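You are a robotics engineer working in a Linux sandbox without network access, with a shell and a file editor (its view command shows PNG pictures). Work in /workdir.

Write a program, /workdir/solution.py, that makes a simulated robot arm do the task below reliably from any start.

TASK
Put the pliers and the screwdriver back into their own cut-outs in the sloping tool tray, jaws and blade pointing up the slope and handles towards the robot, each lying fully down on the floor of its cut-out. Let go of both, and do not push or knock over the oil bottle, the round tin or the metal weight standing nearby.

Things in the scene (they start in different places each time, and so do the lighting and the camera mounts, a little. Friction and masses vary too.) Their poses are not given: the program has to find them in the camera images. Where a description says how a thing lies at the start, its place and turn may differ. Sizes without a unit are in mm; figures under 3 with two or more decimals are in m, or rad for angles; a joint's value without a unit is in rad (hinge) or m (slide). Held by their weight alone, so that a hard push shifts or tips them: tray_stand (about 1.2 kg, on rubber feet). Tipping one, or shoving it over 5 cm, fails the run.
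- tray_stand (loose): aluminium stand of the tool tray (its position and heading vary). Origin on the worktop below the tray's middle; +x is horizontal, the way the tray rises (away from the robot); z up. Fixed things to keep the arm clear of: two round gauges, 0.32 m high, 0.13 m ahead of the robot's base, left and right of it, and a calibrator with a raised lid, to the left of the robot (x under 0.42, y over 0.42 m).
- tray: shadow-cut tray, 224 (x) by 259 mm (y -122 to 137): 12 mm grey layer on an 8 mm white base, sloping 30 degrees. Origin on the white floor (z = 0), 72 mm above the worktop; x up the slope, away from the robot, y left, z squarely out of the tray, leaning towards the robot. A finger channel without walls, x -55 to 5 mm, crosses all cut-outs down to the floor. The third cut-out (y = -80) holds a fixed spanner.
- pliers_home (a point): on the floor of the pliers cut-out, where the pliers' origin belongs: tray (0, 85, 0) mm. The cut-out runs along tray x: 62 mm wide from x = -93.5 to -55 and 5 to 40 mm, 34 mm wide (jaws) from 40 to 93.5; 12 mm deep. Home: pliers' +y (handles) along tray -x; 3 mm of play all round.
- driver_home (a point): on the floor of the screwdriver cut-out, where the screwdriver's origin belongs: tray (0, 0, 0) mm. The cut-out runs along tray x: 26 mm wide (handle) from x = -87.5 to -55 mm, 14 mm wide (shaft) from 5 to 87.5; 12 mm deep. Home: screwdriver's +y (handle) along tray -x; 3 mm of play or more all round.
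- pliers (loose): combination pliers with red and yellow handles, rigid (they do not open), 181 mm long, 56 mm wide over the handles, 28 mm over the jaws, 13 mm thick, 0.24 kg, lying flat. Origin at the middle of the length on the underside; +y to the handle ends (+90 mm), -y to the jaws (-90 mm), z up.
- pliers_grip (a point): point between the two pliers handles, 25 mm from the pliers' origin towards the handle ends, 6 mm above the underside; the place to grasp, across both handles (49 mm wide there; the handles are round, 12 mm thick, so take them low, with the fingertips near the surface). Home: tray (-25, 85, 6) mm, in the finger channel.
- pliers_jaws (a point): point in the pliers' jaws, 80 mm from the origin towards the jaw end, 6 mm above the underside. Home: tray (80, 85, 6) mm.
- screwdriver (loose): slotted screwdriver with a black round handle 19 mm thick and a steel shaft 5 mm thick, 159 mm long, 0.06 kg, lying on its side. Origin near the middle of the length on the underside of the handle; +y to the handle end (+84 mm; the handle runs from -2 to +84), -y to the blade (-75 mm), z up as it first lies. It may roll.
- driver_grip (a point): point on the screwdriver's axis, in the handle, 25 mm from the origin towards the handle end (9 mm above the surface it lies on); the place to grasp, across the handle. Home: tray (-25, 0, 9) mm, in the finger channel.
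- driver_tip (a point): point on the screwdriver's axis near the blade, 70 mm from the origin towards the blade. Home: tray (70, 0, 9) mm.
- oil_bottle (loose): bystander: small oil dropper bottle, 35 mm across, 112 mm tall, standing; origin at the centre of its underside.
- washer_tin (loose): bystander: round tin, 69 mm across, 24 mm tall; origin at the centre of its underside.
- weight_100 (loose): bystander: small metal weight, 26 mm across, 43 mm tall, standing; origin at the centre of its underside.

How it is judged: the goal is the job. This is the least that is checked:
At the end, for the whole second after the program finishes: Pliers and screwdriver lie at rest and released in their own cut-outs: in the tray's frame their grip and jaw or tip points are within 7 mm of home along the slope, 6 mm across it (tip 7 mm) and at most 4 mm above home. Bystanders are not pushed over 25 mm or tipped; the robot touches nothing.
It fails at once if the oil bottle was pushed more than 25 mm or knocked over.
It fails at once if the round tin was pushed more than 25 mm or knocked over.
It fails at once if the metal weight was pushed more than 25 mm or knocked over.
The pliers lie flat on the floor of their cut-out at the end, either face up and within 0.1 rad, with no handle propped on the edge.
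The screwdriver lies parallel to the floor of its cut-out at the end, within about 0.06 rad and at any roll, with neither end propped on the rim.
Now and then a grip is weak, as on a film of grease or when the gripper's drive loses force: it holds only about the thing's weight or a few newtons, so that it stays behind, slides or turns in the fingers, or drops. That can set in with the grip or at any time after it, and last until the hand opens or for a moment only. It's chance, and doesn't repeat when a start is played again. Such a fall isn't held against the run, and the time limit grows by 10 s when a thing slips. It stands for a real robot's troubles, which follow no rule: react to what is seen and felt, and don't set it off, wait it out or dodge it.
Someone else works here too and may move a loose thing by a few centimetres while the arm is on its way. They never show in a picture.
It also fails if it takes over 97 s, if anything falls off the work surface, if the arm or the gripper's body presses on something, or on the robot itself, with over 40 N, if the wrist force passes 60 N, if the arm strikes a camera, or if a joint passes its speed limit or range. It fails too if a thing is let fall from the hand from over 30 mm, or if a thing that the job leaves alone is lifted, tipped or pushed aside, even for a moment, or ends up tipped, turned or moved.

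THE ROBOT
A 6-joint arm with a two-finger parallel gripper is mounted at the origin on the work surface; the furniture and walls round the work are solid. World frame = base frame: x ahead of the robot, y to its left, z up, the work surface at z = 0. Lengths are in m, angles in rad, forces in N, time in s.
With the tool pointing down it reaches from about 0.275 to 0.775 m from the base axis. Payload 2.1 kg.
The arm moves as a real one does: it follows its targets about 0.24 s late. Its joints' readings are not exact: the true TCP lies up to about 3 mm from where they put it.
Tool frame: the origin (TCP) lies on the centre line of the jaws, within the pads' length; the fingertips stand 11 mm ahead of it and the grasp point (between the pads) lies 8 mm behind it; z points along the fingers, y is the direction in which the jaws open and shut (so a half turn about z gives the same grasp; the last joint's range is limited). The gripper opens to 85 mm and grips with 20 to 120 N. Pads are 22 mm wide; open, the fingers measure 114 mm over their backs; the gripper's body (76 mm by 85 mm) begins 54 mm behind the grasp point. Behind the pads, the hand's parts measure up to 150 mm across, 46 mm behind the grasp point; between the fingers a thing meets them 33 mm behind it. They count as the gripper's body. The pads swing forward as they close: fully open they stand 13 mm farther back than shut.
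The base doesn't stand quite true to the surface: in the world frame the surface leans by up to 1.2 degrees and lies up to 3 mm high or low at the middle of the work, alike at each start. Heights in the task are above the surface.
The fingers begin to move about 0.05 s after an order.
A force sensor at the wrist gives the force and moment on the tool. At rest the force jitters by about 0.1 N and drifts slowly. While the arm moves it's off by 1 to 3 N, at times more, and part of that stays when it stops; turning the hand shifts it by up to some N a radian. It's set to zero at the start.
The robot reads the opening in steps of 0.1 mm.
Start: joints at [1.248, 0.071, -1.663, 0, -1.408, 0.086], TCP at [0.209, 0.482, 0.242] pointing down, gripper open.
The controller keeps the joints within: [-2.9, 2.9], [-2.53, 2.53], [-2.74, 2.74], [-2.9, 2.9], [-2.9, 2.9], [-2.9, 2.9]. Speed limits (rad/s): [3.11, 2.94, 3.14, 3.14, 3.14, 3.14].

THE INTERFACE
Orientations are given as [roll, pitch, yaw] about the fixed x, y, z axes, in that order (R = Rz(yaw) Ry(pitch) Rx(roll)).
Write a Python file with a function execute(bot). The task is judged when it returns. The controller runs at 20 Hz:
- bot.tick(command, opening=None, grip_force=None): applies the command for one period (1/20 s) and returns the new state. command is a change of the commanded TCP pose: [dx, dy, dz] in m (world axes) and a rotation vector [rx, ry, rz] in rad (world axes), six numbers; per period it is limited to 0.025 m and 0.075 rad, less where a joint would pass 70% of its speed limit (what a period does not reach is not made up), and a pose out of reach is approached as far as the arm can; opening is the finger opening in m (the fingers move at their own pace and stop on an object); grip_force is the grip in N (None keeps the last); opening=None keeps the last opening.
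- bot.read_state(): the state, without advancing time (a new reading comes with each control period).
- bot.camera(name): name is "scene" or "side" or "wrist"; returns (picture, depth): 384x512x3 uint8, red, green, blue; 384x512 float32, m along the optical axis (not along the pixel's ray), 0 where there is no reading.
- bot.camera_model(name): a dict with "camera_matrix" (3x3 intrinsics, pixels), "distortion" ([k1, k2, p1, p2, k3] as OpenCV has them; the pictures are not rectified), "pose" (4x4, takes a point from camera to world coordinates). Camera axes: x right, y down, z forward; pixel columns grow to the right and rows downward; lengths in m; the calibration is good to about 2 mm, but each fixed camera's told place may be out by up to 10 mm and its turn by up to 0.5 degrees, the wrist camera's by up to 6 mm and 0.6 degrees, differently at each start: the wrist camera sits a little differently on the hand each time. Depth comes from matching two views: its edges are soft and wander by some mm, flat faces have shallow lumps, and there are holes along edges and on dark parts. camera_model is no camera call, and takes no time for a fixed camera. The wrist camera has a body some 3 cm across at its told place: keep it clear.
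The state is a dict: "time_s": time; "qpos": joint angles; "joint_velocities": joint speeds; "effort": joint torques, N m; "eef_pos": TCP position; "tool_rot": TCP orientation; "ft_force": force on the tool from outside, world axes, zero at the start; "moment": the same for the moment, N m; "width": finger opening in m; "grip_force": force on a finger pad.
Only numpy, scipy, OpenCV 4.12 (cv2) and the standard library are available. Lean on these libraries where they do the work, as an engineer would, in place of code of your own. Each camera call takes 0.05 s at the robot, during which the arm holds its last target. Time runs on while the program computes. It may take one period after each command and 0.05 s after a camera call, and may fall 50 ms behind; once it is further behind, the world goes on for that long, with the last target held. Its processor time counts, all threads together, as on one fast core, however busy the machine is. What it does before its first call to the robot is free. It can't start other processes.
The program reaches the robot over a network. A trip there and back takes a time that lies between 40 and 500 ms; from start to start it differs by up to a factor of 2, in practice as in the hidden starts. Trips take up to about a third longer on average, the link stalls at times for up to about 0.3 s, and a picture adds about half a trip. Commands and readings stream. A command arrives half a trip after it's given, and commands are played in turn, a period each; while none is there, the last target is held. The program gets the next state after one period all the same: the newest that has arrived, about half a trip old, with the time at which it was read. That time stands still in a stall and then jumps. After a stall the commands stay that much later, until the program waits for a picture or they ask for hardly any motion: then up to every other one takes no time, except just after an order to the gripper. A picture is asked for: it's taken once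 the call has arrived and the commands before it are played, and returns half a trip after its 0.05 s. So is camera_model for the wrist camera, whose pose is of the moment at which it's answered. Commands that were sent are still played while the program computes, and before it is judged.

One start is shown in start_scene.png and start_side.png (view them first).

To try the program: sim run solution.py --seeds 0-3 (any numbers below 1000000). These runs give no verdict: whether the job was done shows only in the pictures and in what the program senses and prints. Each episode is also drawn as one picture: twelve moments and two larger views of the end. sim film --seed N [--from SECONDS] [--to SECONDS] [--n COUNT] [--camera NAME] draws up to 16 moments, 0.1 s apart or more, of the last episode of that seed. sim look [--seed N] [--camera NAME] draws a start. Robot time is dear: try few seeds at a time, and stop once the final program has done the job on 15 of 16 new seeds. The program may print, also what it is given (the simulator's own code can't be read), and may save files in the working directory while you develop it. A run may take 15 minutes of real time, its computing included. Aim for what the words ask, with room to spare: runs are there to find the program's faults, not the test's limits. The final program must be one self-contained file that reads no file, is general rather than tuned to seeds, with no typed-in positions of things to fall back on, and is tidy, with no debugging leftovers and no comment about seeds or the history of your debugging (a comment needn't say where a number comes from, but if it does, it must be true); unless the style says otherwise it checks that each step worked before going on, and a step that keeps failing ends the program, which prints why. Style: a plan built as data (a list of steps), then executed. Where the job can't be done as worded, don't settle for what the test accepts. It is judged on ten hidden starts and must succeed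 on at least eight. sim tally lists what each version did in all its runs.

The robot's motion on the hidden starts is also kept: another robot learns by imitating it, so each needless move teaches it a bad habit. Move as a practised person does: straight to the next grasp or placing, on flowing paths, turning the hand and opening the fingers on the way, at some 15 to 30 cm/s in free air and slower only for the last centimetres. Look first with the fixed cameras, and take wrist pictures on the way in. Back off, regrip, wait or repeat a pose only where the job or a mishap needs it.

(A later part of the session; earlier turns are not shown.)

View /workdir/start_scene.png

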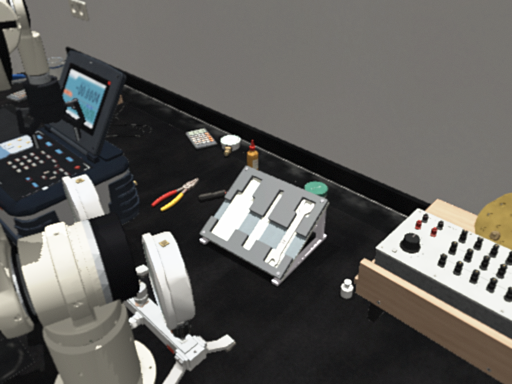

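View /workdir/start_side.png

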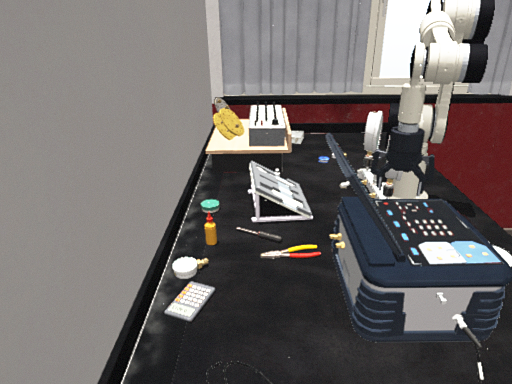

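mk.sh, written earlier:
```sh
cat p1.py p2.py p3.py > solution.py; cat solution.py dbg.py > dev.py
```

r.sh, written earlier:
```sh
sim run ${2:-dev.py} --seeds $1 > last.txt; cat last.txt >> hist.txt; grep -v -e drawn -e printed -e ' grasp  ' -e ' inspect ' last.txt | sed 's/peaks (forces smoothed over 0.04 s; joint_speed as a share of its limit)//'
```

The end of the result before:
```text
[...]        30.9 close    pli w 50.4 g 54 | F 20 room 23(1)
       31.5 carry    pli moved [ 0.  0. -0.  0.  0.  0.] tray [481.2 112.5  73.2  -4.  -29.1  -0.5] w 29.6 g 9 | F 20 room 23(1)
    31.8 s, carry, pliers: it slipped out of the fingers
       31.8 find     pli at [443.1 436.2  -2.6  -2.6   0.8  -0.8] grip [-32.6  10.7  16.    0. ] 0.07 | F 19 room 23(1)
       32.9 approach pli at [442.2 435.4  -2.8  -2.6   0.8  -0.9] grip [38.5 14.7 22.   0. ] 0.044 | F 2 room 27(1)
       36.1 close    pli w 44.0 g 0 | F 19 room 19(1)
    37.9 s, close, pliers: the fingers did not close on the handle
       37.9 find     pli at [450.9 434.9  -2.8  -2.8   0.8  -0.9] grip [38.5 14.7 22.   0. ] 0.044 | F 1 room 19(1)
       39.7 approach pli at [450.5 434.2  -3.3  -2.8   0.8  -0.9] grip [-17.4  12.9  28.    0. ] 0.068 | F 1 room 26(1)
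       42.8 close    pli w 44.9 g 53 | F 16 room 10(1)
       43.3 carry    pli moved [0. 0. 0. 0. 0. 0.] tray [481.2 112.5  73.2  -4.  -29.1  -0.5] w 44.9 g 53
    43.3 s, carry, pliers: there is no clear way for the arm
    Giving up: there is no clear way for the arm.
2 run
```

```bash
cd /workdir; python tr.py 20 24.4 25.6 | cut -c1-130; echo; python tr.py 20 31.2 32.1| cut -c1-130; echo;  python tr.py 19 23.9 24.7| cut -c1-130; sim film --seed 16 --from 31.2 --to 32.3 --n 12 --camera wrist
```

```text
24.44 [0. 0. 0.] [595.5 436.9  17. ] [-1.6  0.8  0.5] [ 0.04 -0.05 -0.06] 44.0 0 
24.49 [0. 0. 0.] [595.5 436.9  14.6] [-1.5  0.6 -0.3] [ 0.04 -0.08 -0.06] 44.0 0 
24.53 [0. 0. 0.] [595.5 436.8  12.9] [-1.6  0.9 -0.2] [ 0.03 -0.06 -0.05] 44.0 0 
24.57 [0. 0. 0.] [595.5 436.8  11.7] [-1.6  1.1 -0.1] [ 0.03 -0.06 -0.05] 44.0 0 
24.64 [0. 0. 0.] [595.4 436.7   9.8] [-1.3  1.   0.5] [ 0.03 -0.07 -0.05] 44.0 0 
24.7 [0. 0. 0.] [595.5 436.7   9. ] [-1.3  1.   0.5] [ 0.03 -0.06 -0.05] 44.0 0 
24.73 [0. 0. 0.] [595.5 436.7   8.7] [-1.1  0.8  0.4] [ 0.05 -0.06 -0.05] 43.5 0 
24.79 [0. 0. 0.] [595.5 436.7   8.4] [-1.5  0.7  0.3] [ 0.02 -0.08 -0.05] 35.6 0 
24.84 [0. 0. 0.] [595.5 436.7   8.2] [-1.4  0.8  0.3] [ 0.03 -0.07 -0.04] 28.2 0 
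24.9 [0. 0. 0.] [595.5 436.7   8. ] [-1.5  0.7  0.2] [ 0.02 -0.06 -0.03] 19.5 0 
24.93 [0. 0. 0.] [595.5 436.7   7.9] [-3.1  0.3  2. ] [-0.02  0.23 -0.05] 14.6 5 
24.98 [0. 0. 0.] [595.4 436.7   7.9] [-2.8  0.7  3.8] [ 0.02  0.28 -0.05] 7.2 6 
25.02 [0. 0. 0.] [595.4 436.7   7.9] [-2.   0.8  1.7] [ 0.05  0.07 -0.05] 1.2 3 
25.08 [0. 0. 0.] [595.5 436.7   7.8] [-1.5  0.8  0.7] [ 0.03 -0.01 -0.06] 0.0 0 
25.12 [0. 0. 0.] [595.4 436.7   7.6] [-1.5  0.8  0.6] [ 0.04 -0.03 -0.05] 0.0 0 
25.19 [0. 0. 0.] [595.4 436.6   7.4] [-1.5  0.8  0.5] [ 0.02 -0.04 -0.06] 0.0 0 
25.24 [0. 0. 0.] [595.3 436.6   7.3] [-1.6  0.6  0.5] [ 0.03 -0.03 -0.06] 0.0 0 
25.28 [0. 0. 0.] [595.3 436.6   7.3] [-1.5  0.7  0.6] [ 0.04 -0.03 -0.05] 0.0 0 
25.34 [0. 0. 0.] [595.3 436.6   7.3] [-1.5  0.7  0.7] [ 0.04 -0.04 -0.04] 0.0 0 
25.39 [0. 0. 0.] [595.3 436.6   7.3] [-1.6  0.6  0.6] [ 0.02 -0.03 -0.05] 0.0 0 
25.43 [0. 0. 0.] [595.3 436.6   7.3] [-1.5  0.7  0.6] [ 0.02 -0.04 -0.04] 0.0 0 {'opening': 0.044, 'grip_force': None}
25.48 [0. 0. 0.] [595.3 436.6   7.3] [-1.5  0.7  0.6] [ 0.03 -0.04 -0.05] 0.0 0 
25.52 [0. 0. 0.] [595.3 436.6   7.3] [-1.4  0.7  0.7] [ 0.05 -0.03 -0.06] 0.0 0 
25.59 [0. 0. 0.] [595.3 436.6   7.3] [-1.5  0.8  0.6] [ 0.03 -0.03 -0.05] 0.0 0 

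31.23 [0. 0. 0.] [533.4 434.5   8.2] [-1.3  0.7  0.3] [ 0.04 -0.11 -0.06] 70.0 0 
31.27 [0. 0. 0.] [533.4 434.5   7.7] [-1.4  0.5  0.5] [ 0.03 -0.13 -0.04] 70.0 0 
31.32 [0. 0. 0.] [533.4 434.5   7.2] [-1.6  0.7  0.2] [ 0.02 -0.13 -0.04] 66.5 0 
31.38 [0. 0. 0.] [533.5 434.5   7. ] [-1.6  0.8  0.6] [ 0.02 -0.13 -0.05] 59.5 0 
31.41 [0. 0. 0.] [533.5 434.5   6.9] [-1.4  0.8  0.9] [ 0.08 -0.12 -0.08] 54.5 0 
31.46 [0. 0. 0.] [533.6 434.5   7.3] [-1.3 -0.1 19.4] [-0.05  0.92 -0.01] 50.4 54 
31.52 [0.  0.  1.4] [533.7 434.5   7.4] [-2.4 -0.9 15. ] [-0.25  0.86  0.03] 50.2 54 
31.57 [0.  0.  2.1] [533.7 434.5   7.4] [-2.3 -0.9 15. ] [-0.26  0.87  0.02] 50.2 54 
31.62 [0.1 0.1 4.1] [533.8 434.6   7.2] [1.4 0.4 3.6] [-0.1  -0.64 -0.09] 50.0 57 
31.68 [0.1 0.1 5.9] [534.5 434.6   6.9] [-1.7  1.  -0.5] [ 0.04 -0.13 -0.06] 42.7 0 
31.72 [0.1 0.1 7.6] [534.3 434.5   6.7] [-1.2  0.6  0.4] [ 0.02 -0.13 -0.04] 37.5 0 
31.77 [0.1 0.1 8.9] [534.1 434.7   6.8] [-0.   4.  17.6] [ 0.57  0.41 -0.22] 29.6 9 
31.82 [0. 0. 0.] [534.1 434.7   7.3] [-1.   2.9 17. ] [ 0.36  0.59 -0.15] 20.3 8 {'opening': 0.07, 'grip_force': None}
31.85 [0. 0. 0.] [534.1 434.8   7.4] [-0.9  2.5 17.6] [ 0.31  0.6  -0.13] 16.2 9 
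31.93 [0. 0. 0.] [534.1 434.8   7.6] [-0.4  1.7 16.6] [ 0.17  0.44 -0.09] 8.3 52 
31.96 [0. 0. 0.] [534.1 434.8   7.7] [-0.   1.5 12.4] [ 0.18  0.17 -0.08] 8.2 52 
32.03 [0. 0. 0.] [534.  434.6   8. ] [0.  1.  0.5] [ 0.12 -0.31 -0.06] 8.0 52 
32.08 [0. 0. 0.] [533.5 434.3   8.8] [-0.9  0.9 -0.3] [ 0.07 -0.25 -0.06] 8.0 52 

23.91 [ 0.  -0.   9.3] [549.9 460.    9.1] [ 0.5 -0.3  0.3] [ 0.02 -0.17 -0.05] 4.7 4 
23.95 [ 0.8 -0.7  7.2] [549.9 460.    9.1] [ 0.6 -0.3  0.3] [ 0.02 -0.17 -0.05] 4.7 4 
24.01 [ 1.8 -1.6  4.4] [549.9 460.    9.1] [ 0.4 -0.4  0.2] [ 0.01 -0.15 -0.04] 4.7 4 
24.06 [ 2.8 -2.4  2.5] [549.8 459.9   9.2] [ 0.6 -0.4 -0.9] [ 0.01 -0.22 -0.03] 4.7 4 
24.11 [ 3.5 -3.1  0.8] [549.4 459.6  10.2] [ 0.7 -0.8 -0.8] [-0.02 -0.21 -0.02] 4.7 4 
24.17 [ 4.2 -3.6 -0.1] [549.  459.3  12.9] [ 1.1 -0.7 -1.1] [-0.02 -0.21 -0.02] 4.7 4 
24.21 [ 4.8 -4.2 -0.2] [548.7 459.2  16.3] [ 0.7 -1.1 -0.9] [-0.04 -0.17  0.01] 4.7 3 
24.25 [ 4.9 -4.3 -0.2] [548.8 459.2  20.9] [ 0.1 -0.8 -1.7] [-0.05 -0.18 -0.01] 4.7 3 
24.31 [ 4.9 -4.3 -0.2] [549.2 459.5  29.1] [ 0.1 -0.7 -0.9] [-0.02 -0.18 -0.02] 4.7 3 
24.36 [ 4.9 -4.3 -0.2] [549.9 459.8  37. ] [-0.2 -0.8 -0.2] [-0.03 -0.16 -0.02] 4.7 3 
24.41 [ 4.9 -4.3 -0.2] [550.9 459.7  44.4] [0.  0.2 0.4] [-0.02 -0.16 -0.02] 4.7 2 
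24.46 [ 4.8 -4.2 -0.2] [552.2 459.   50.7] [ 0.4  0.3 -0.2] [-0.   -0.15 -0.02] 2.7 0 
24.5 [ 4.2 -3.7 -0.1] [553.8 457.9  54.7] [ 0.6  0.2 -0.3] [-0.   -0.15 -0.03] 0.1 0 
24.56 [0. 0. 0.] [556.5 455.5  58.6] [0.8 0.1 0.8] [-0.01 -0.15 -0.02] 0.0 0 {'opening': 0.04, 'grip_force': None}
24.61 [0. 0. 0.] [559.5 452.8  60.7] [ 0.7 -1.   0.1] [-0.02 -0.14 -0.03] 0.0 0 
24.65 [0. 0. 0.] [562.4 450.1  61.8] [0.5 0.1 0.6] [-0.01 -0.16 -0.03] 0.0 0 
picture: /workdir/pics/part_3_16.png
```

View /workdir/pics/part_3_16.png

```bash
cd /workdir; sim film --seed 16 --from 24.7 --to 25.3 --n 6 --camera wrist
```

View /workdir/pics/part_4_16.png

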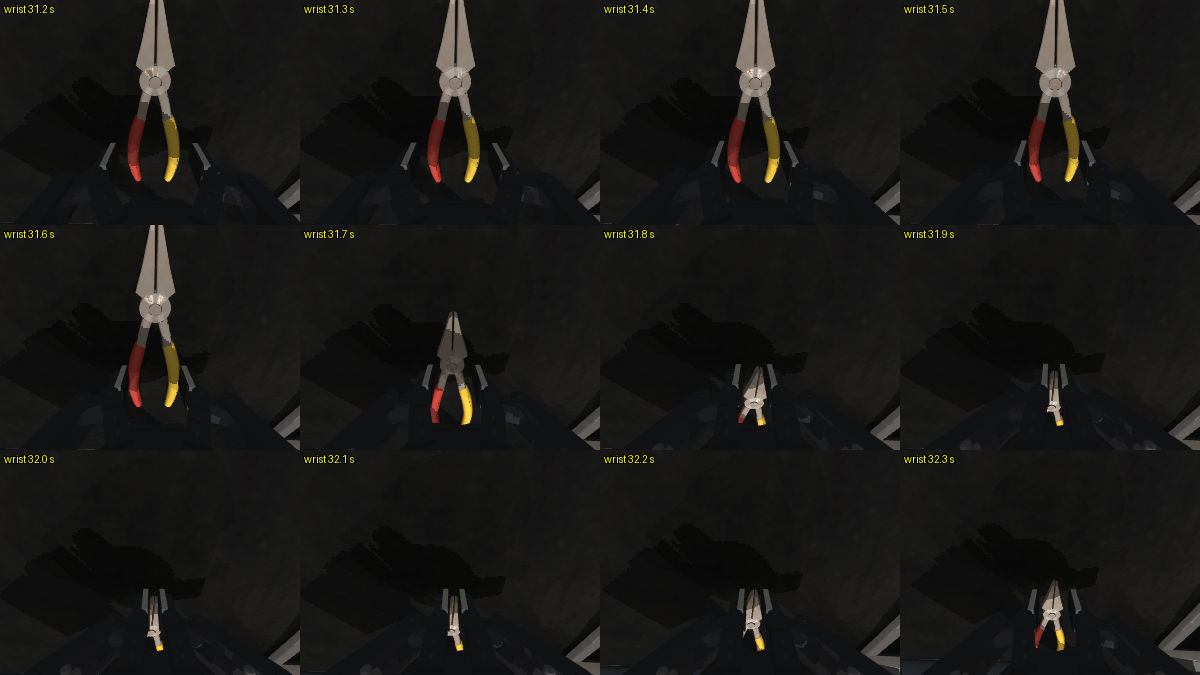

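```text
picture: /workdir/pics/part_4_16.png
```

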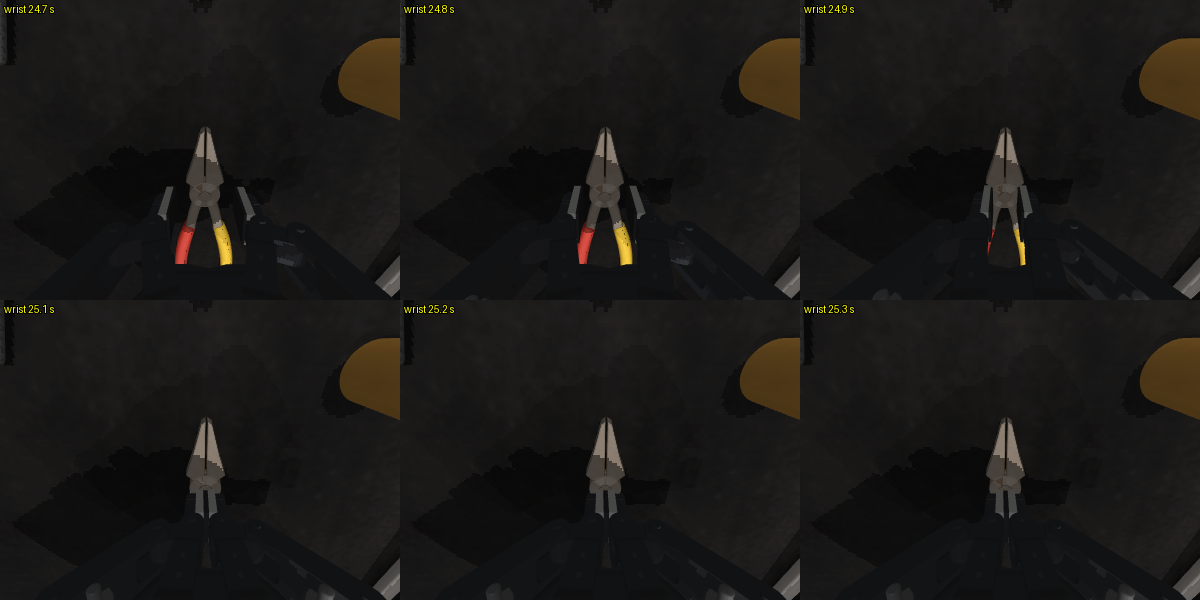

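```bash
cd /workdir; python - <<'E'
def rep(s,a,b,n=1):
    assert s.count(a)>=1,a
    return s.replace(a,b)
s=open('p1.py').read()
s=rep(s,'''holds=(Hold(-0.034, 0.051, (0.070, 0.061)), Hold(-0.040, 0.052, (0.070, 0.061)),''','''holds=(Hold(-0.039, 0.052, (0.070, 0.061)), Hold(-0.031, 0.050, (0.070, 0.061)),''')
s=rep(s,"Hold(0.035, 0.021, (0.044, 0.034))","Hold(0.054, 0.026, (0.046, 0.036))")
s=rep(s,"Hold(0.025, 0.004,","Hold(0.025, 0.0035,");s=rep(s,"force=55.0","force=50.0")
open('p1.py','w').write(s)
s=open('p2.py').read()
a=s.index("    probes = path(");b=s.index("def straight_down")
s=s[:a]+'''    probes = path(np.zeros(8), 30)[:, :3]
    at_ends = room(np.array([start, goal]))
    wanted = np.minimum(np.r_[margins, 0.03], np.minimum(*(
        at_end + 0.3 * norm(probes - end[:3], axis=1, keepdims=True) for at_end, end in zip(at_ends, (start, goal)))))
    least = np.minimum(at_ends.min(axis=0) - 6 * MM, 8 * MM)

    def shortfall(detour):
        return np.maximum(wanted - room(path(detour, 30)), 0).ravel()

    def is_clear(detour):
        return (room(path(detour, 60)) > least).all()

    if shortfall(np.zeros(8)).max() < 2 * MM and is_clear(np.zeros(8)):
        return path(np.zeros(8), 200)
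    for guess, stiffness in (((0, -0.05, 0.03, 0), 0.06), ((0.04, 0, 0.1, 0.03), 0.03), ((0, -0.12, 0.1, 0), 0.02)):
        detour = least_squares(lambda d: np.r_[shortfall(d), stiffness * d], np.tile(guess, 2),
                               x_scale=0.05, ftol=0.02, xtol=0.02, max_nfev=12).x
        if is_clear(detour):
            return path(detour, 200)
    return None


'''+s[b:]
s=rep(s,"    Also returns the room to spare, which is negative if the path must not be taken.\n","    Returns None if no clear path is found.\n")
a=s.index("    def close(self, force)")
s=s[:a]+'''    def close(self, force):
        """Close until the fingers press fully or have come to rest."""
        start = self.state["width"]
        self.set_gripper(0.0, force)
        for _ in range(25):
            self.wait(1)
            if self.state["width"] < start - 2 * MM:
                break
        self.rest_fingers(enough=0.8 * force)

    def rest_fingers(self, enough=np.inf):
        """Wait until the fingers stand still, or press with `enough`."""
        since = self.state
        for _ in range(40):
            if abs(self.state["width"] - since["width"]) > 0.3 * MM:
                since = self.state
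            if self.state["grip_force"] > enough or self.state["time_s"] - since["time_s"] > 0.25:
                return
            self.wait(1)
'''
open('p2.py','w').write(s)
s=open('p3.py').read()
s=rep(s,"path, room = plan_path","path = plan_path");s=rep(s,"if room < 0:\n            raise Mishap(\"there is no clear","if path is None:\n            raise Mishap(\"there is no clear")
a=s.index("    def guard(");b=s.index("    # ---- steps")
s=s[:a]+'''    def guard(self, remedy, holding=None, bump=BUMP_FORCE):
        """A watch for bumps, and for a failing grip on the tool that is held."""
        limit = max(bump, norm(self.arm.force - self.free_force) + 10)
        weak_since = None

        def watch():
            nonlocal weak_since
            state = self.arm.state
            if norm(self.arm.force - self.free_force) > limit:
                self.arm.yield_to_contact()
                raise Mishap("the hand bumped into something", remedy)
            if holding is None:
                return
            if state["width"] < 0.65 * self.grip.width:
                raise Mishap("it slipped in the fingers", "slipped")
            weak = state["grip_force"] < WEAK_FORCE
            weak_since = (weak_since or state["time_s"]) if weak else None
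            over_tray = abs(apply(inv(self.tray), self.arm.target[:3])[1]) < 0.18
            if weak and state["time_s"] - weak_since > 0.12 and not over_tray:
                raise Mishap("the grip has gone weak", "slipped")
        return watch

'''+s[b:]
s=s.replace("holding=None","holding=False").replace("if holding is None:","if not holding:")
s=rep(s,"BUMP_FORCE = 20.0\n","BUMP_FORCE = 20.0\nWEAK_FORCE = 12.0        # on a pad; less than this is no grip to rely on\n")
s=rep(s,'''        state = self.arm.close(tool.force)
''','''        self.arm.close(tool.force)
        state = self.arm.state
''')
s=rep(s,'''if state["grip_force"] < 0.5 * tool.force:''','''if state["grip_force"] < WEAK_FORCE:''')
s=rep(s,'''        self.held = unrolled(tool, inv(hand) @ (fit.frame if is_good(fit) else guess), UP)
        if not is_good(fit):
            raise Mishap("it does not lie in the hand as it should", "askew")

''','''        if not is_good(fit):
            raise Mishap("it is not to be seen in the hand", "slipped")
        self.held = unrolled(tool, inv(hand) @ fit.frame, UP)

''')
s=rep(s,'''    def roomy_spot(''','''    def lower(self, tool):
        """After a slip: if anything is still between the fingers, lower it onto what lies beneath."""
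        self.arm.rest_fingers()
        if self.arm.state["width"] < 1.5 * MM:
            return
        path = self.arm.target - np.outer(np.arange(0, 0.25, 2 * MM), np.r_[UP, 0, 0, 0])
        blocks = self.standing_blocks() + self.ground_blocks() + self.tool_blocks(but=tool)
        room = clearances(frames_of(path), hand_balls(self.grip.width), blocks).min(axis=1)
        path = path[:max(np.argmax(room < min(room[0], 6 * MM)), 1)]
        self.way_out = 0.055 * UP
        self.arm.set_gripper(0.0, force=20.0)
        self.arm.follow(path, 0.06, creep=15 * MM, watch=self.guard("lost", bump=10.0))
        self.arm.wait(4)

    def roomy_spot(''')
s=rep(s,'''        blocks = self.standing_blocks() + [tray_block(self.tray)]
        blocks += [tool_block(other, self.lying[other]) for other in TOOLS if other is not tool]
''','''        blocks = self.standing_blocks() + [tray_block(self.tray)] + self.tool_blocks(but=tool)
''')
s=rep(s,"self.standing_blocks() + [tray_block(self.tray), Block(self.table, (2, 2, 0), 0.0)]","self.standing_blocks() + self.ground_blocks()")
s=rep(s,'''    def travel(''','''    def ground_blocks(self):
        return [tray_block(self.tray), Block(self.table @ pose(z=-0.5), (2, 2, 0.5), 0.0)]

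    def tool_blocks(self, but):
        return [tool_block(tool, frame) for tool, frame in self.lying.items() if tool is not but]

    def travel(''')
s=rep(s,'''        self.arm.set_gripper(GRIPS[tool][0].opening)
        self.back_out()
''','''        if self.arm.opening == 0:
            self.arm.open(max(self.arm.state["width"] + 12 * MM, GRIPS[tool][0].opening))
        self.back_out()
''')
s=rep(s,'''    "doubt":''','''    "slipped": (Job.lower, Job.find, *FETCH, *STOW),
    "doubt":''')
s=rep(s,'''watch=self.guard("lost", holding=True))
        self.arm.wait(4)''','''watch=self.guard("lost"))
        self.arm.wait(4)''')
open('p3.py','w').write(s)
E
sed -i 's/look_again put_down/look_again put_down lower/' dbg.py; sh mk.sh; cat > pt.py <<'E'
from rp import *
import time
rng=np.random.default_rng(0);res=[]
class B:
    def read_state(s): return dict(tool_rot=[np.pi,0,1.161],eef_pos=[.209,.482,.242],width=.085,ft_force=np.zeros(3))
stats=Counter();T=[];worst=[]
for it in range(300):
    j=Job(B());tool=TOOLS[it%2];j.tray=pose(rng.uniform(.46,.63),rng.uniform(0,.12),.072,rng.uniform(-.22,.22),-30*DEG);j.bottle=np.array([rng.uniform(.68,.76),rng.uniform(.22,.34)]);j.table=pose(z=-.004)
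    L=pose(rng.uniform(.42,.6),rng.uniform(max(.27,j.tray[1,3]+.2),.5),-.004,rng.uniform(-.5,.4))
    if L[0,3]-.09<.37 and L[1,3]>.36: continue
    g=choose_grip(tool,L,j.home(tool),j.standing_blocks(),NO_CLOUD)
    if g is None: stats['nogrip']+=1;print('nogrip',tool.name,f(L)[[0,1,3]],f(j.tray)[[0,1,3]],j.bottle.round(2));continue
    stats['seats' if g.seats else 'reloc']+=1
    j.grip=g;j.held=unrolled(tool,inv(g.frame),UP);j.lying[tool]=L
    paths=[];j.arm.follow=lambda p,*a,**k:(paths.append(p),setattr(j.arm,'target',p[-1]));j.arm.wait=lambda *a:None
    above=np.array([L@pose(z=LOOK_HEIGHT+e)@g.frame for e in np.arange(0,.13,.01)]);room=clearances(above,hand_balls(g.opening),[tray_block(j.tray),*FIXTURES]).min(1);H=above[np.minimum(room,.02).argmax()];j.arm.opening=g.opening
    st='start'
    try:
        t=time.process_time();j.travel(H);T.append(time.process_time()-t)
        j.arm.target=target_of(L@g.frame);j.way_out=.055*UP;st='carry'
        if g.seats:
            t=time.process_time();j.travel(j.home(tool)@pose(z=.05)@inv(j.held),tool=tool);T.append(time.process_time()-t);st='back'
            j.arm.target=target_of(j.tray@pose(y=.085-tool.home_y,z=.066)@GRIPS[PLIERS][0].frame);j.travel(H)
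        else: st='put';j.put_down(tool)
    except Mishap as m: stats['fail '+st]+=1;print(st,m,tool.name,f(L)[[0,1,3]],f(g.frame)[[0,4,5]],f(j.tray)[[0,1,3]],j.bottle.round(2))
    for p in paths:
        ln=norm(np.diff(p[:,:3],axis=0),axis=1).sum();worst.append((clearances(frames_of(p),hand_balls(.06),FIXTURES)[:,:4].min(),ln/max(norm(p[0,:3]-p[-1,:3]),.1),p[:,2].max()))
print(stats,np.percentile(T,[50,90,100]));print(np.percentile(worst,[0,2,50,98,100],axis=0))
E
OMP_NUM_THREADS=1 python pt.py
```

```text
nogrip pliers [461.8 463.7  19. ] [485.3 116.7   9.8] [0.75 0.28]
nogrip pliers [496.3 495.6  21.6] [483.6  84.5   8.1] [0.76 0.32]
nogrip pliers [547.3 477.7  17.5] [614.   49.9   6.8] [0.76 0.23]
nogrip pliers [462.3 467.9  10.8] [602.9  58.4   8.5] [0.69 0.24]
Counter({'seats': 243, 'reloc': 6, 'nogrip': 4}) [0.0811841  0.11777271 0.14781599]
[[0.00958172 0.12       0.02338498]
 [0.0164451  1.         0.11035565]
 [0.02532252 1.17811853 0.13387465]
 [0.06531402 1.7366104  0.27719605]
 [0.1434727  2.36055711 0.36163753]]
```

```bash
cd /workdir; python - <<'E'
def rep(s,a,b,n=1):
    assert s.count(a)>=1,a
    return s.replace(a,b)
s=open('p1.py').read()
s=rep(s,'''# A place to take a tool: where along it, the pads' gap when closed on it, and the openings to go down with.
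Hold = namedtuple("Hold", "x width openings")
''','''# A place to take a tool: where along it, the pads' gap when closed on it, the openings to
# go down with, and the turns and sideways leans of the hand (in degrees) that it allows.
Hold = namedtuple("Hold", "x width openings turns rolls", defaults=((0,), (0,)))
''')
a=s.index('PLIERS = Tool');b=s.index('TOOLS = ')
s=s[:a]+'''PLIERS = Tool("pliers", Shape(draw_pliers, 105 * MM, rim=8 * MM, most_turn=np.pi),
              home_y=0.085, tip_x=0.0905, axis_z=0.006, round=False, full_score=1.4,
              force=50.0, tip_gap=0.3 * MM,
              holds=(Hold(-0.039, 0.052, (0.070, 0.061)), Hold(-0.031, 0.050, (0.070, 0.061)),
                     Hold(-0.021, 0.047, (0.068, 0.059)), Hold(-0.062, 0.052, (0.070, 0.061)),
                     Hold(0.054, 0.026, (0.046, 0.038), turns=(0, -15, -25), rolls=(0, 5))))
DRIVER = Tool("screwdriver", Shape(draw_driver, 100 * MM, rim=10 * MM, most_turn=np.pi),
              home_y=0.0, tip_x=0.0845, axis_z=0.0093, round=True, full_score=0.85,
              force=35.0, tip_gap=1 * MM,
              holds=(*(Hold(x, 0.017, (0.040, 0.028), rolls=(0, -6, 6, -12, 12))
                       for x in (-0.025, -0.014, -0.038, -0.065)),
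                     Hold(0.025, 0.0035, (0.022,), rolls=(0, -10, 10, 20))))
'''+s[b:]
open('p1.py','w').write(s)
s=open('p2.py').read()
s=rep(s,'''    for hold, lean, roll in product(tool.holds, range(0, 32, 2), (0, -6, 6, -12, 12) if tool.round else (0,)):
        for rank, opening in enumerate(hold.openings):
            frame = pose(hold.x, 0, tool.axis_z, roll=roll * DEG) @ pose(pitch=lean * DEG)
''','''    for hold in tool.holds:
        for opening, turn, roll, lean in product(hold.openings, hold.turns, hold.rolls, range(0, 32, 2)):
            frame = pose(hold.x, 0, tool.axis_z, turn * DEG, roll=roll * DEG) @ pose(pitch=lean * DEG)
''')
s=rep(s,'''(roll / 8) ** 2 + rank
                    + (abs''','''(roll / 8) ** 2 + (turn / 15) ** 2
                    + hold.openings.index(opening) + (abs''')
open('p2.py','w').write(s)
s=open('injB.py').read()
s=s.replace("pitch=-17*DEG","pitch=-6*DEG").replace("job.real=job.grip;","job.real=[g for g in GRIPS[tool] if g.seats and abs(vector_of(g.frame)[4]-22*DEG)<.01][0];")
s=s.replace("        print('   INJECT droop; room',clearances(np.array([job.lying[tool]@pose(z=z)@fr for z in (0,.04,.08)]),hand_balls(.07),FIXTURES).min())\n","        room=clearances(np.array([job.lying[tool]@pose(z=z)@fr for z in (0,.04,.08)]),hand_balls(.07),FIXTURES).min();print('   INJECT droop; room',room);assert room>.008\n")
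s=s.replace("L@pose(z=.06)@job.grip.frame),target_of(L@pose(z=.085)@G.frame)","L@pose(z=.05)@job.grip.frame),target_of(L@pose(z=.075)@G.frame)")
open('injB.py','w').write(s)
s=open('injC.py').read()
s=s.replace("if g.frame[0,3]>.01]","if g.frame[0,3]>.01 and (tool.round or (g.frame[1,0]<-.2 and abs(g.frame[2,1])>.05))]")
open('injC.py','w').write(s)
E
sh mk.sh; OMP_NUM_THREADS=1 python pt.py; python - <<'E'
from rp import *
for L in (pose(.588,.311,-.004,-.2),pose(.561,.291,-.004,.19),pose(.472,.269,-.004,-.45),pose(.537,.297,-.004,-.2)):
    print([round(clearances(np.array([L@pose(-.034,0,z+.012,pitch=p*DEG) for z in (0,.04,.08)]),hand_balls(.07),FIXTURES).min()*1e3) for p in (-3,-6,-10)])
E
cat solution.py injB.py dbg.py > devB.py; cat solution.py injC.py dbg.py > devC.py; sh r.sh 15-16 devC.py
```

```text
Counter({'seats': 243, 'reloc': 10}) [0.07619229 0.11244922 0.16299886]
[[0.00958172 0.12       0.02401836]
 [0.01648586 1.         0.06658583]
 [0.0253784  1.1804188  0.13362314]
 [0.07048012 1.73818709 0.27712135]
 [0.17305187 2.08994124 0.36163753]]
[15, 4, -22]
[20, 12, 11]
[-2, -3, -3]
[-14, -21, -21]
seed 15: ran (38.43 s, 1.15 s of it while the program computed)
  : {'wrist_N': 15.78, 'joint_speed': 0.33}
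    log 21
        0.0 survey    tray [521.4  46.6 -10.7] pliers [484. 313. -15.] screwdriver [517.  462.9  10. ] bottle [0.71 0.22] mount [ 79.9  -0.6 128. ]
        1.5 approach pli at [488.3 310.1  -3.4 -14.4   1.1  -0.3] grip [55.3 14.5 10.   5.1] 0.046 | F 3 room 21(1)
        6.6 close    pli w 23.7 g 49 | F 14 room 50(4)
    7.4 s, close, pliers: it lies too tight for a grip that can seat it
        7.4 put_down pli  | F 17 room 40(4)
        9.2 let_go   pli  | F 3 room 33(4)
       10.0 approach pli at [540.2 319.   -4.6   0.3   1.2  -0.3] grip [-38.4   9.6  10.    0. ] 0.07 | F 2 room 35(4)
       13.2 close    pli w 52.4 g 49 | F 15 room 40(1)
       13.7 carry    pli moved [ 0.4 -0.2 -1.8 -0.2  1.2 -0. ] tray [520.   50.4  69.9 -11.  -28.8  -0.1] w 52.2 g 53 | F 19 room 27(1)
       16.4 seat     pli  | F 1 room 72(2)
       17.4 let_go   pli  | F 3 room 70(2)
            home? pli [-5.1  0.1 -0.7  0.1  0.5 -0.5] True
       19.0 approach scr at [523.5 454.7  -5.6  11.8   1.4  -0.2] grip [-21.9  17.   21.9   6.5] 0.04 | F 2 room 29(1)
       24.9 close    scr w 17.2 g 35 | F 9 room 23(1)
       25.5 carry    scr moved [-0.   1.   0.1  0.   0.   6. ] tray [519.3  50.6  70.6 -11.1 -28.8  -0.1] w 18.7 g 4 | F 9 room 23(1)
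    25.9 s, carry, screwdriver: the grip has gone weak
       25.9 lower    scr  | F 1 room 23(1)
       26.6 find     scr at [523.5 455.8  -5.7  12.3   1.4  -0.3] grip [-21.9  17.   21.9   6.5] 0.04 | F 0 room 29(1)
       27.7 approach scr at [523.1 455.8  -5.6  12.3   1.4  -0.3] grip [-21.9  17.   21.9   6.5] 0.04 | F 1 room 29(1)
       30.4 close    scr w 17.2 g 35 | F 9 room 21(1)
       31.0 carry    scr moved [ 0.4  1.  -0.4 -0.  -0.3  6. ] tray [521.1  50.1  71.  -11.1 -28.9  -0.3] w 17.2 g 34 | F 11 room 21(1)
       34.4 seat     scr  | F 1 room 166(2)
       35.3 let_go   scr  | F 2 room 166(2)
            home? scr [-5.3  1.4 -0.4  1.6 -0.2 -0. ] True
            home? pli [-4.9  0.3 -0.6  0.1  0.5 -0.3] True
    Both tools lie in their cut-outs.
seed 16: ran (39.24 s, 1.23 s of it while the program computed)
  : {'wrist_N': 15.32, 'joint_speed': 0.36}; upsets: ['pliers was moved 20 mm at 4.2 s']
    log 22
        0.0 survey    tray [488.5 120.3  -3.2] pliers [544. 433.   5.] screwdriver [556. 337.  10.] bottle [0.693 0.343] mount [ 84.1   3.7 128.6]
        1.7 approach scr at [551.1 340.2  -3.2  10.4   1.   -0.5] grip [25.  12.1  0.   0. ] 0.022 | F 3 room 21(1)
        7.3 close    scr w 3.0 g 34 | F 2 room 21(4)
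    7.8 s, close, screwdriver: it lies too tight for a grip that can seat it
        7.8 put_down scr  | F 3 room 20(4)
       10.0 let_go   scr  | F 1 room 15(4)
       10.8 approach scr at [538.9 339.4  -3.1   0.1   0.9  -0.7] grip [-24.2  13.9  10.    0. ] 0.04 | F 2 room 21(4)
       13.8 close    scr w 17.5 g 38 | F 8 room 31(1)
       14.3 carry    scr moved [ 0.2 -0.2 -0.8 -0.  -0.2 -0. ] tray [481.6 112.5  72.4  -4.  -29.1  -0.5] w 17.5 g 35 | F 10 room 29(1)
       17.4 seat     scr  | F 1 room 56(2)
       18.4 let_go   scr  | F 1 room 53(2)
            home? scr [-5.2 -0.1 -0.4  0.  -0.3 -0. ] True
       20.1 approach pli at [558.9 435.   -4.4   1.6   1.   -0.7] grip [55.3 14.5 10.   5.1] 0.046 | F 3 room 30(1)
       24.6 close    pli w 23.6 g 51 | F 10 room 32(4)
    25.1 s, close, pliers: it lies too tight for a grip that can seat it
       25.1 put_down pli  | F 13 room 30(4)
       27.5 let_go   pli  | F 2 room 27(4)
       28.3 approach pli at [539.4 359.6  -3.4 -20.3   0.7  -1. ] grip [-38.2   9.9  12.    0. ] 0.07 | F 3 room 29(4)
       31.5 close    pli w 52.0 g 50 | F 16 room 23(1)
       32.0 carry    pli moved [ 0.2 -0.2 -2.1  0.   1.  -0.2] tray [481.2 112.8  72.2  -4.2 -29.1  -0.4] w 51.7 g 52 | F 19 room 23(1)
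       35.0 seat     pli  | F 1 room 52(2)
       36.0 let_go   pli  | F 3 room 47(2)
            home? pli [-6.4 -0.1 -0.6  0.   0.5 -0.4] True
            home? scr [-5.6  0.1 -0.5  0.5 -0.4  0. ] True
    Both tools lie in their cut-outs.
2 run
```

```bash
cd /workdir; sh r.sh 14-14 devB.py; sim film --seed 14 --from 7.5 --to 15 --n 16 --camera side
```

```text
seed 14: ran (33.91 s, 1.22 s of it while the program computed)
  : {'wrist_N': 18.35, 'joint_speed': 0.36}
    log 23
        0.0 survey    tray [531.2  84.4   9. ] pliers [568.  291.9  15. ] screwdriver [577.  414.9 -30. ] bottle [0.727 0.239] mount [ 83.8   6.2 131. ]
        1.2 approach pli at [561.3 291.3  -3.8  10.7   0.7  -0.2] grip [-38.4   9.6  10.    0. ] 0.07 | F 2 room 21(1)
       INJECT droop; room 0.011642279746015026
        6.5 close    pli w 51.2 g 52 | F 21 room 14(1)
        8.4 carry    pli moved [-10.9  -0.1 -10.3  -0.4  23.7   0.2] tray [534.1  64.8  71.5   5.8 -29.4  -0.1] w 51.2 g 52 | F 11 room 71(1)
    10.7 s, carry, pliers: it cannot be seated as it lies in the hand
       10.7 put_down pli  | F 4 room 31(1)
       13.4 let_go   pli  | F 1 room 37(1)
       14.2 approach pli at [560.8 299.9  -3.5 -19.8   0.4  -0.5] grip [-38.4   9.6  10.    0. ] 0.07 | F 2 room 36(1)
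       16.7 close    pli w 52.1 g 50 | F 15 room 66(1)
       17.2 carry    pli moved [-0.6 -0.2 -1.5 -0.1  0.7 -0.1] tray [534.   64.9  71.5   5.8 -29.3   0.1] w 51.9 g 52 | F 19 room 30(1)
       19.8 seat     pli  | F 1 room 74(2)
       20.8 let_go   pli  | F 2 room 73(2)
            home? pli [-5.5  0.1 -0.6  0.1  0.4 -0.5] True
       22.2 approach scr at [571.1 415.1  -5.2 -29.4   0.3  -0.6] grip [-24.2  13.9  10.    0. ] 0.04 | F 2 room 30(1)
       26.3 close    scr w 17.5 g 36 | F 5 room 31(1)
       26.7 carry    scr moved [ 0.2  0.   0.   0.1 -0.1  0. ] tray [534.8  64.8  72.3   5.8 -29.4   0.1] w 17.5 g 35 | F 8 room 29(1)
       30.0 seat     scr  | F 1 room 123(2)
       31.0 let_go   scr  | F 1 room 122(2)
            home? scr [-5.2 -0.  -0.3  0.9 -0.5  0. ] True
            home? pli [-4.6  0.1 -0.7  0.1  0.4  0. ] True
    Both tools lie in their cut-outs.
1 run
picture: /workdir/pics/part_5_14.png
```

View /workdir/pics/part_5_14.png

```bash
cd /workdir; python - <<'E'
import pickle,numpy as np
for k in [1,2,3,4,5,6,7,8,10,11,12,13,14,21,22,23]:
    log,pics,_=pickle.load(open(f'runs/r{k}.pkl','rb'));pt=np.array([p[3]['time_s'] for p in pics[2:]]);pf=np.array([p[3]['ft_force'] for p in pics[2:]])
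    d=np.array([s['ft_force']-pf[max(np.searchsorted(pt,s['time_s'])-1,0)] for _,_,s in log if s['eef_pos'][2]>.03])
    g=[s['grip_force'] for _,_,s in log if s['eef_pos'][2]>.03 and s['grip_force']>0]
    print(k,np.linalg.norm(d,axis=1).max().round(1),np.linalg.norm(d[:,:2],axis=1).max().round(1),round(min(g)),end=' | ')
E
cat solution.py | awk 'length>120' | wc -l; wc -l solution.py
```

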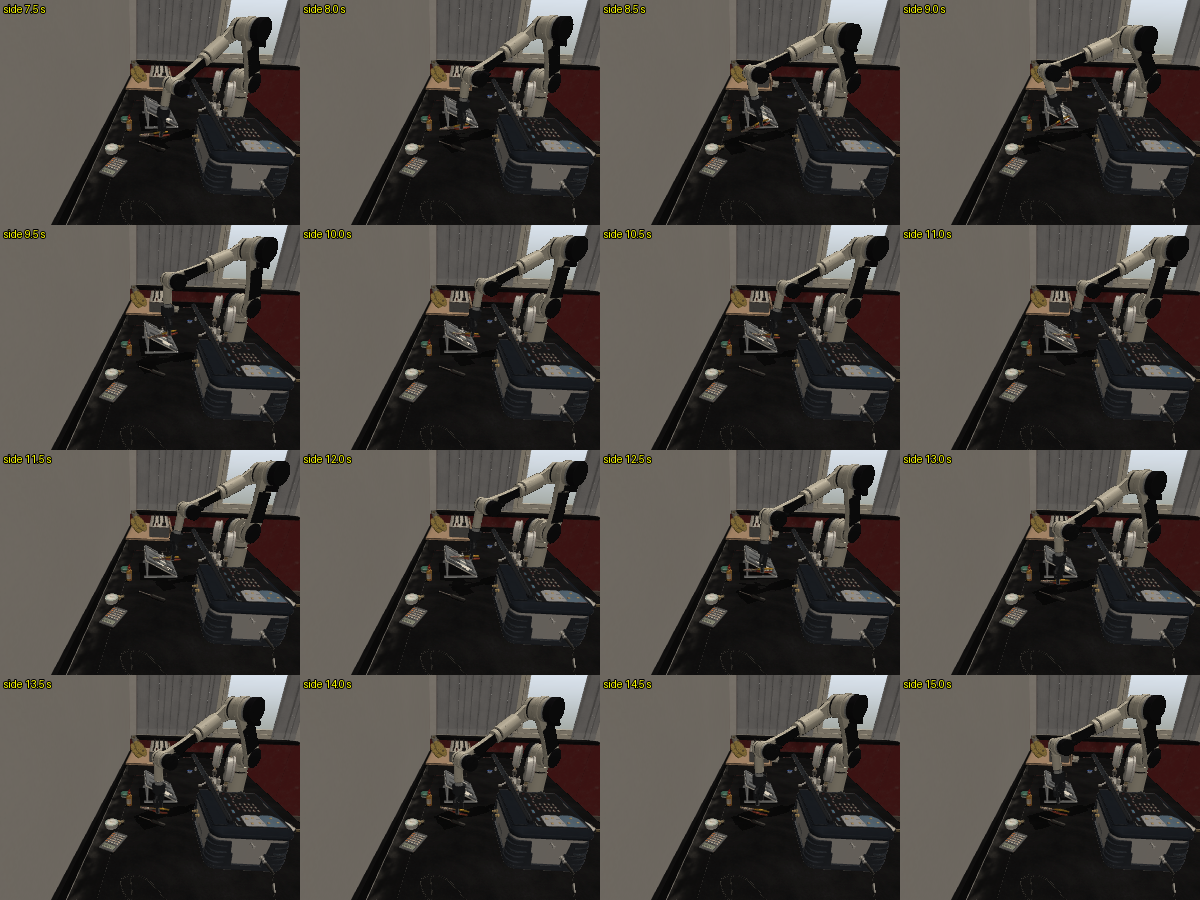

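```text
1 5.1 5.0 39 | 2 3.4 2.2 4 | 3 4.7 2.3 39 | 4 4.4 3.0 4 | 5 4.1 3.1 39 | 6 3.5 3.1 6 | 7 3.4 2.8 5 | 8 3.7 2.8 7 | 10 4.5 2.4 22 | 11 3.9 3.3 11 | 12 5.1 2.4 21 | 13 4.5 2.7 35 | 14 3.8 2.3 2 | 21 3.8 2.8 34 | 22 4.1 2.7 0 | 23 10.0 10.0 35 | 2
1245 solution.py
```

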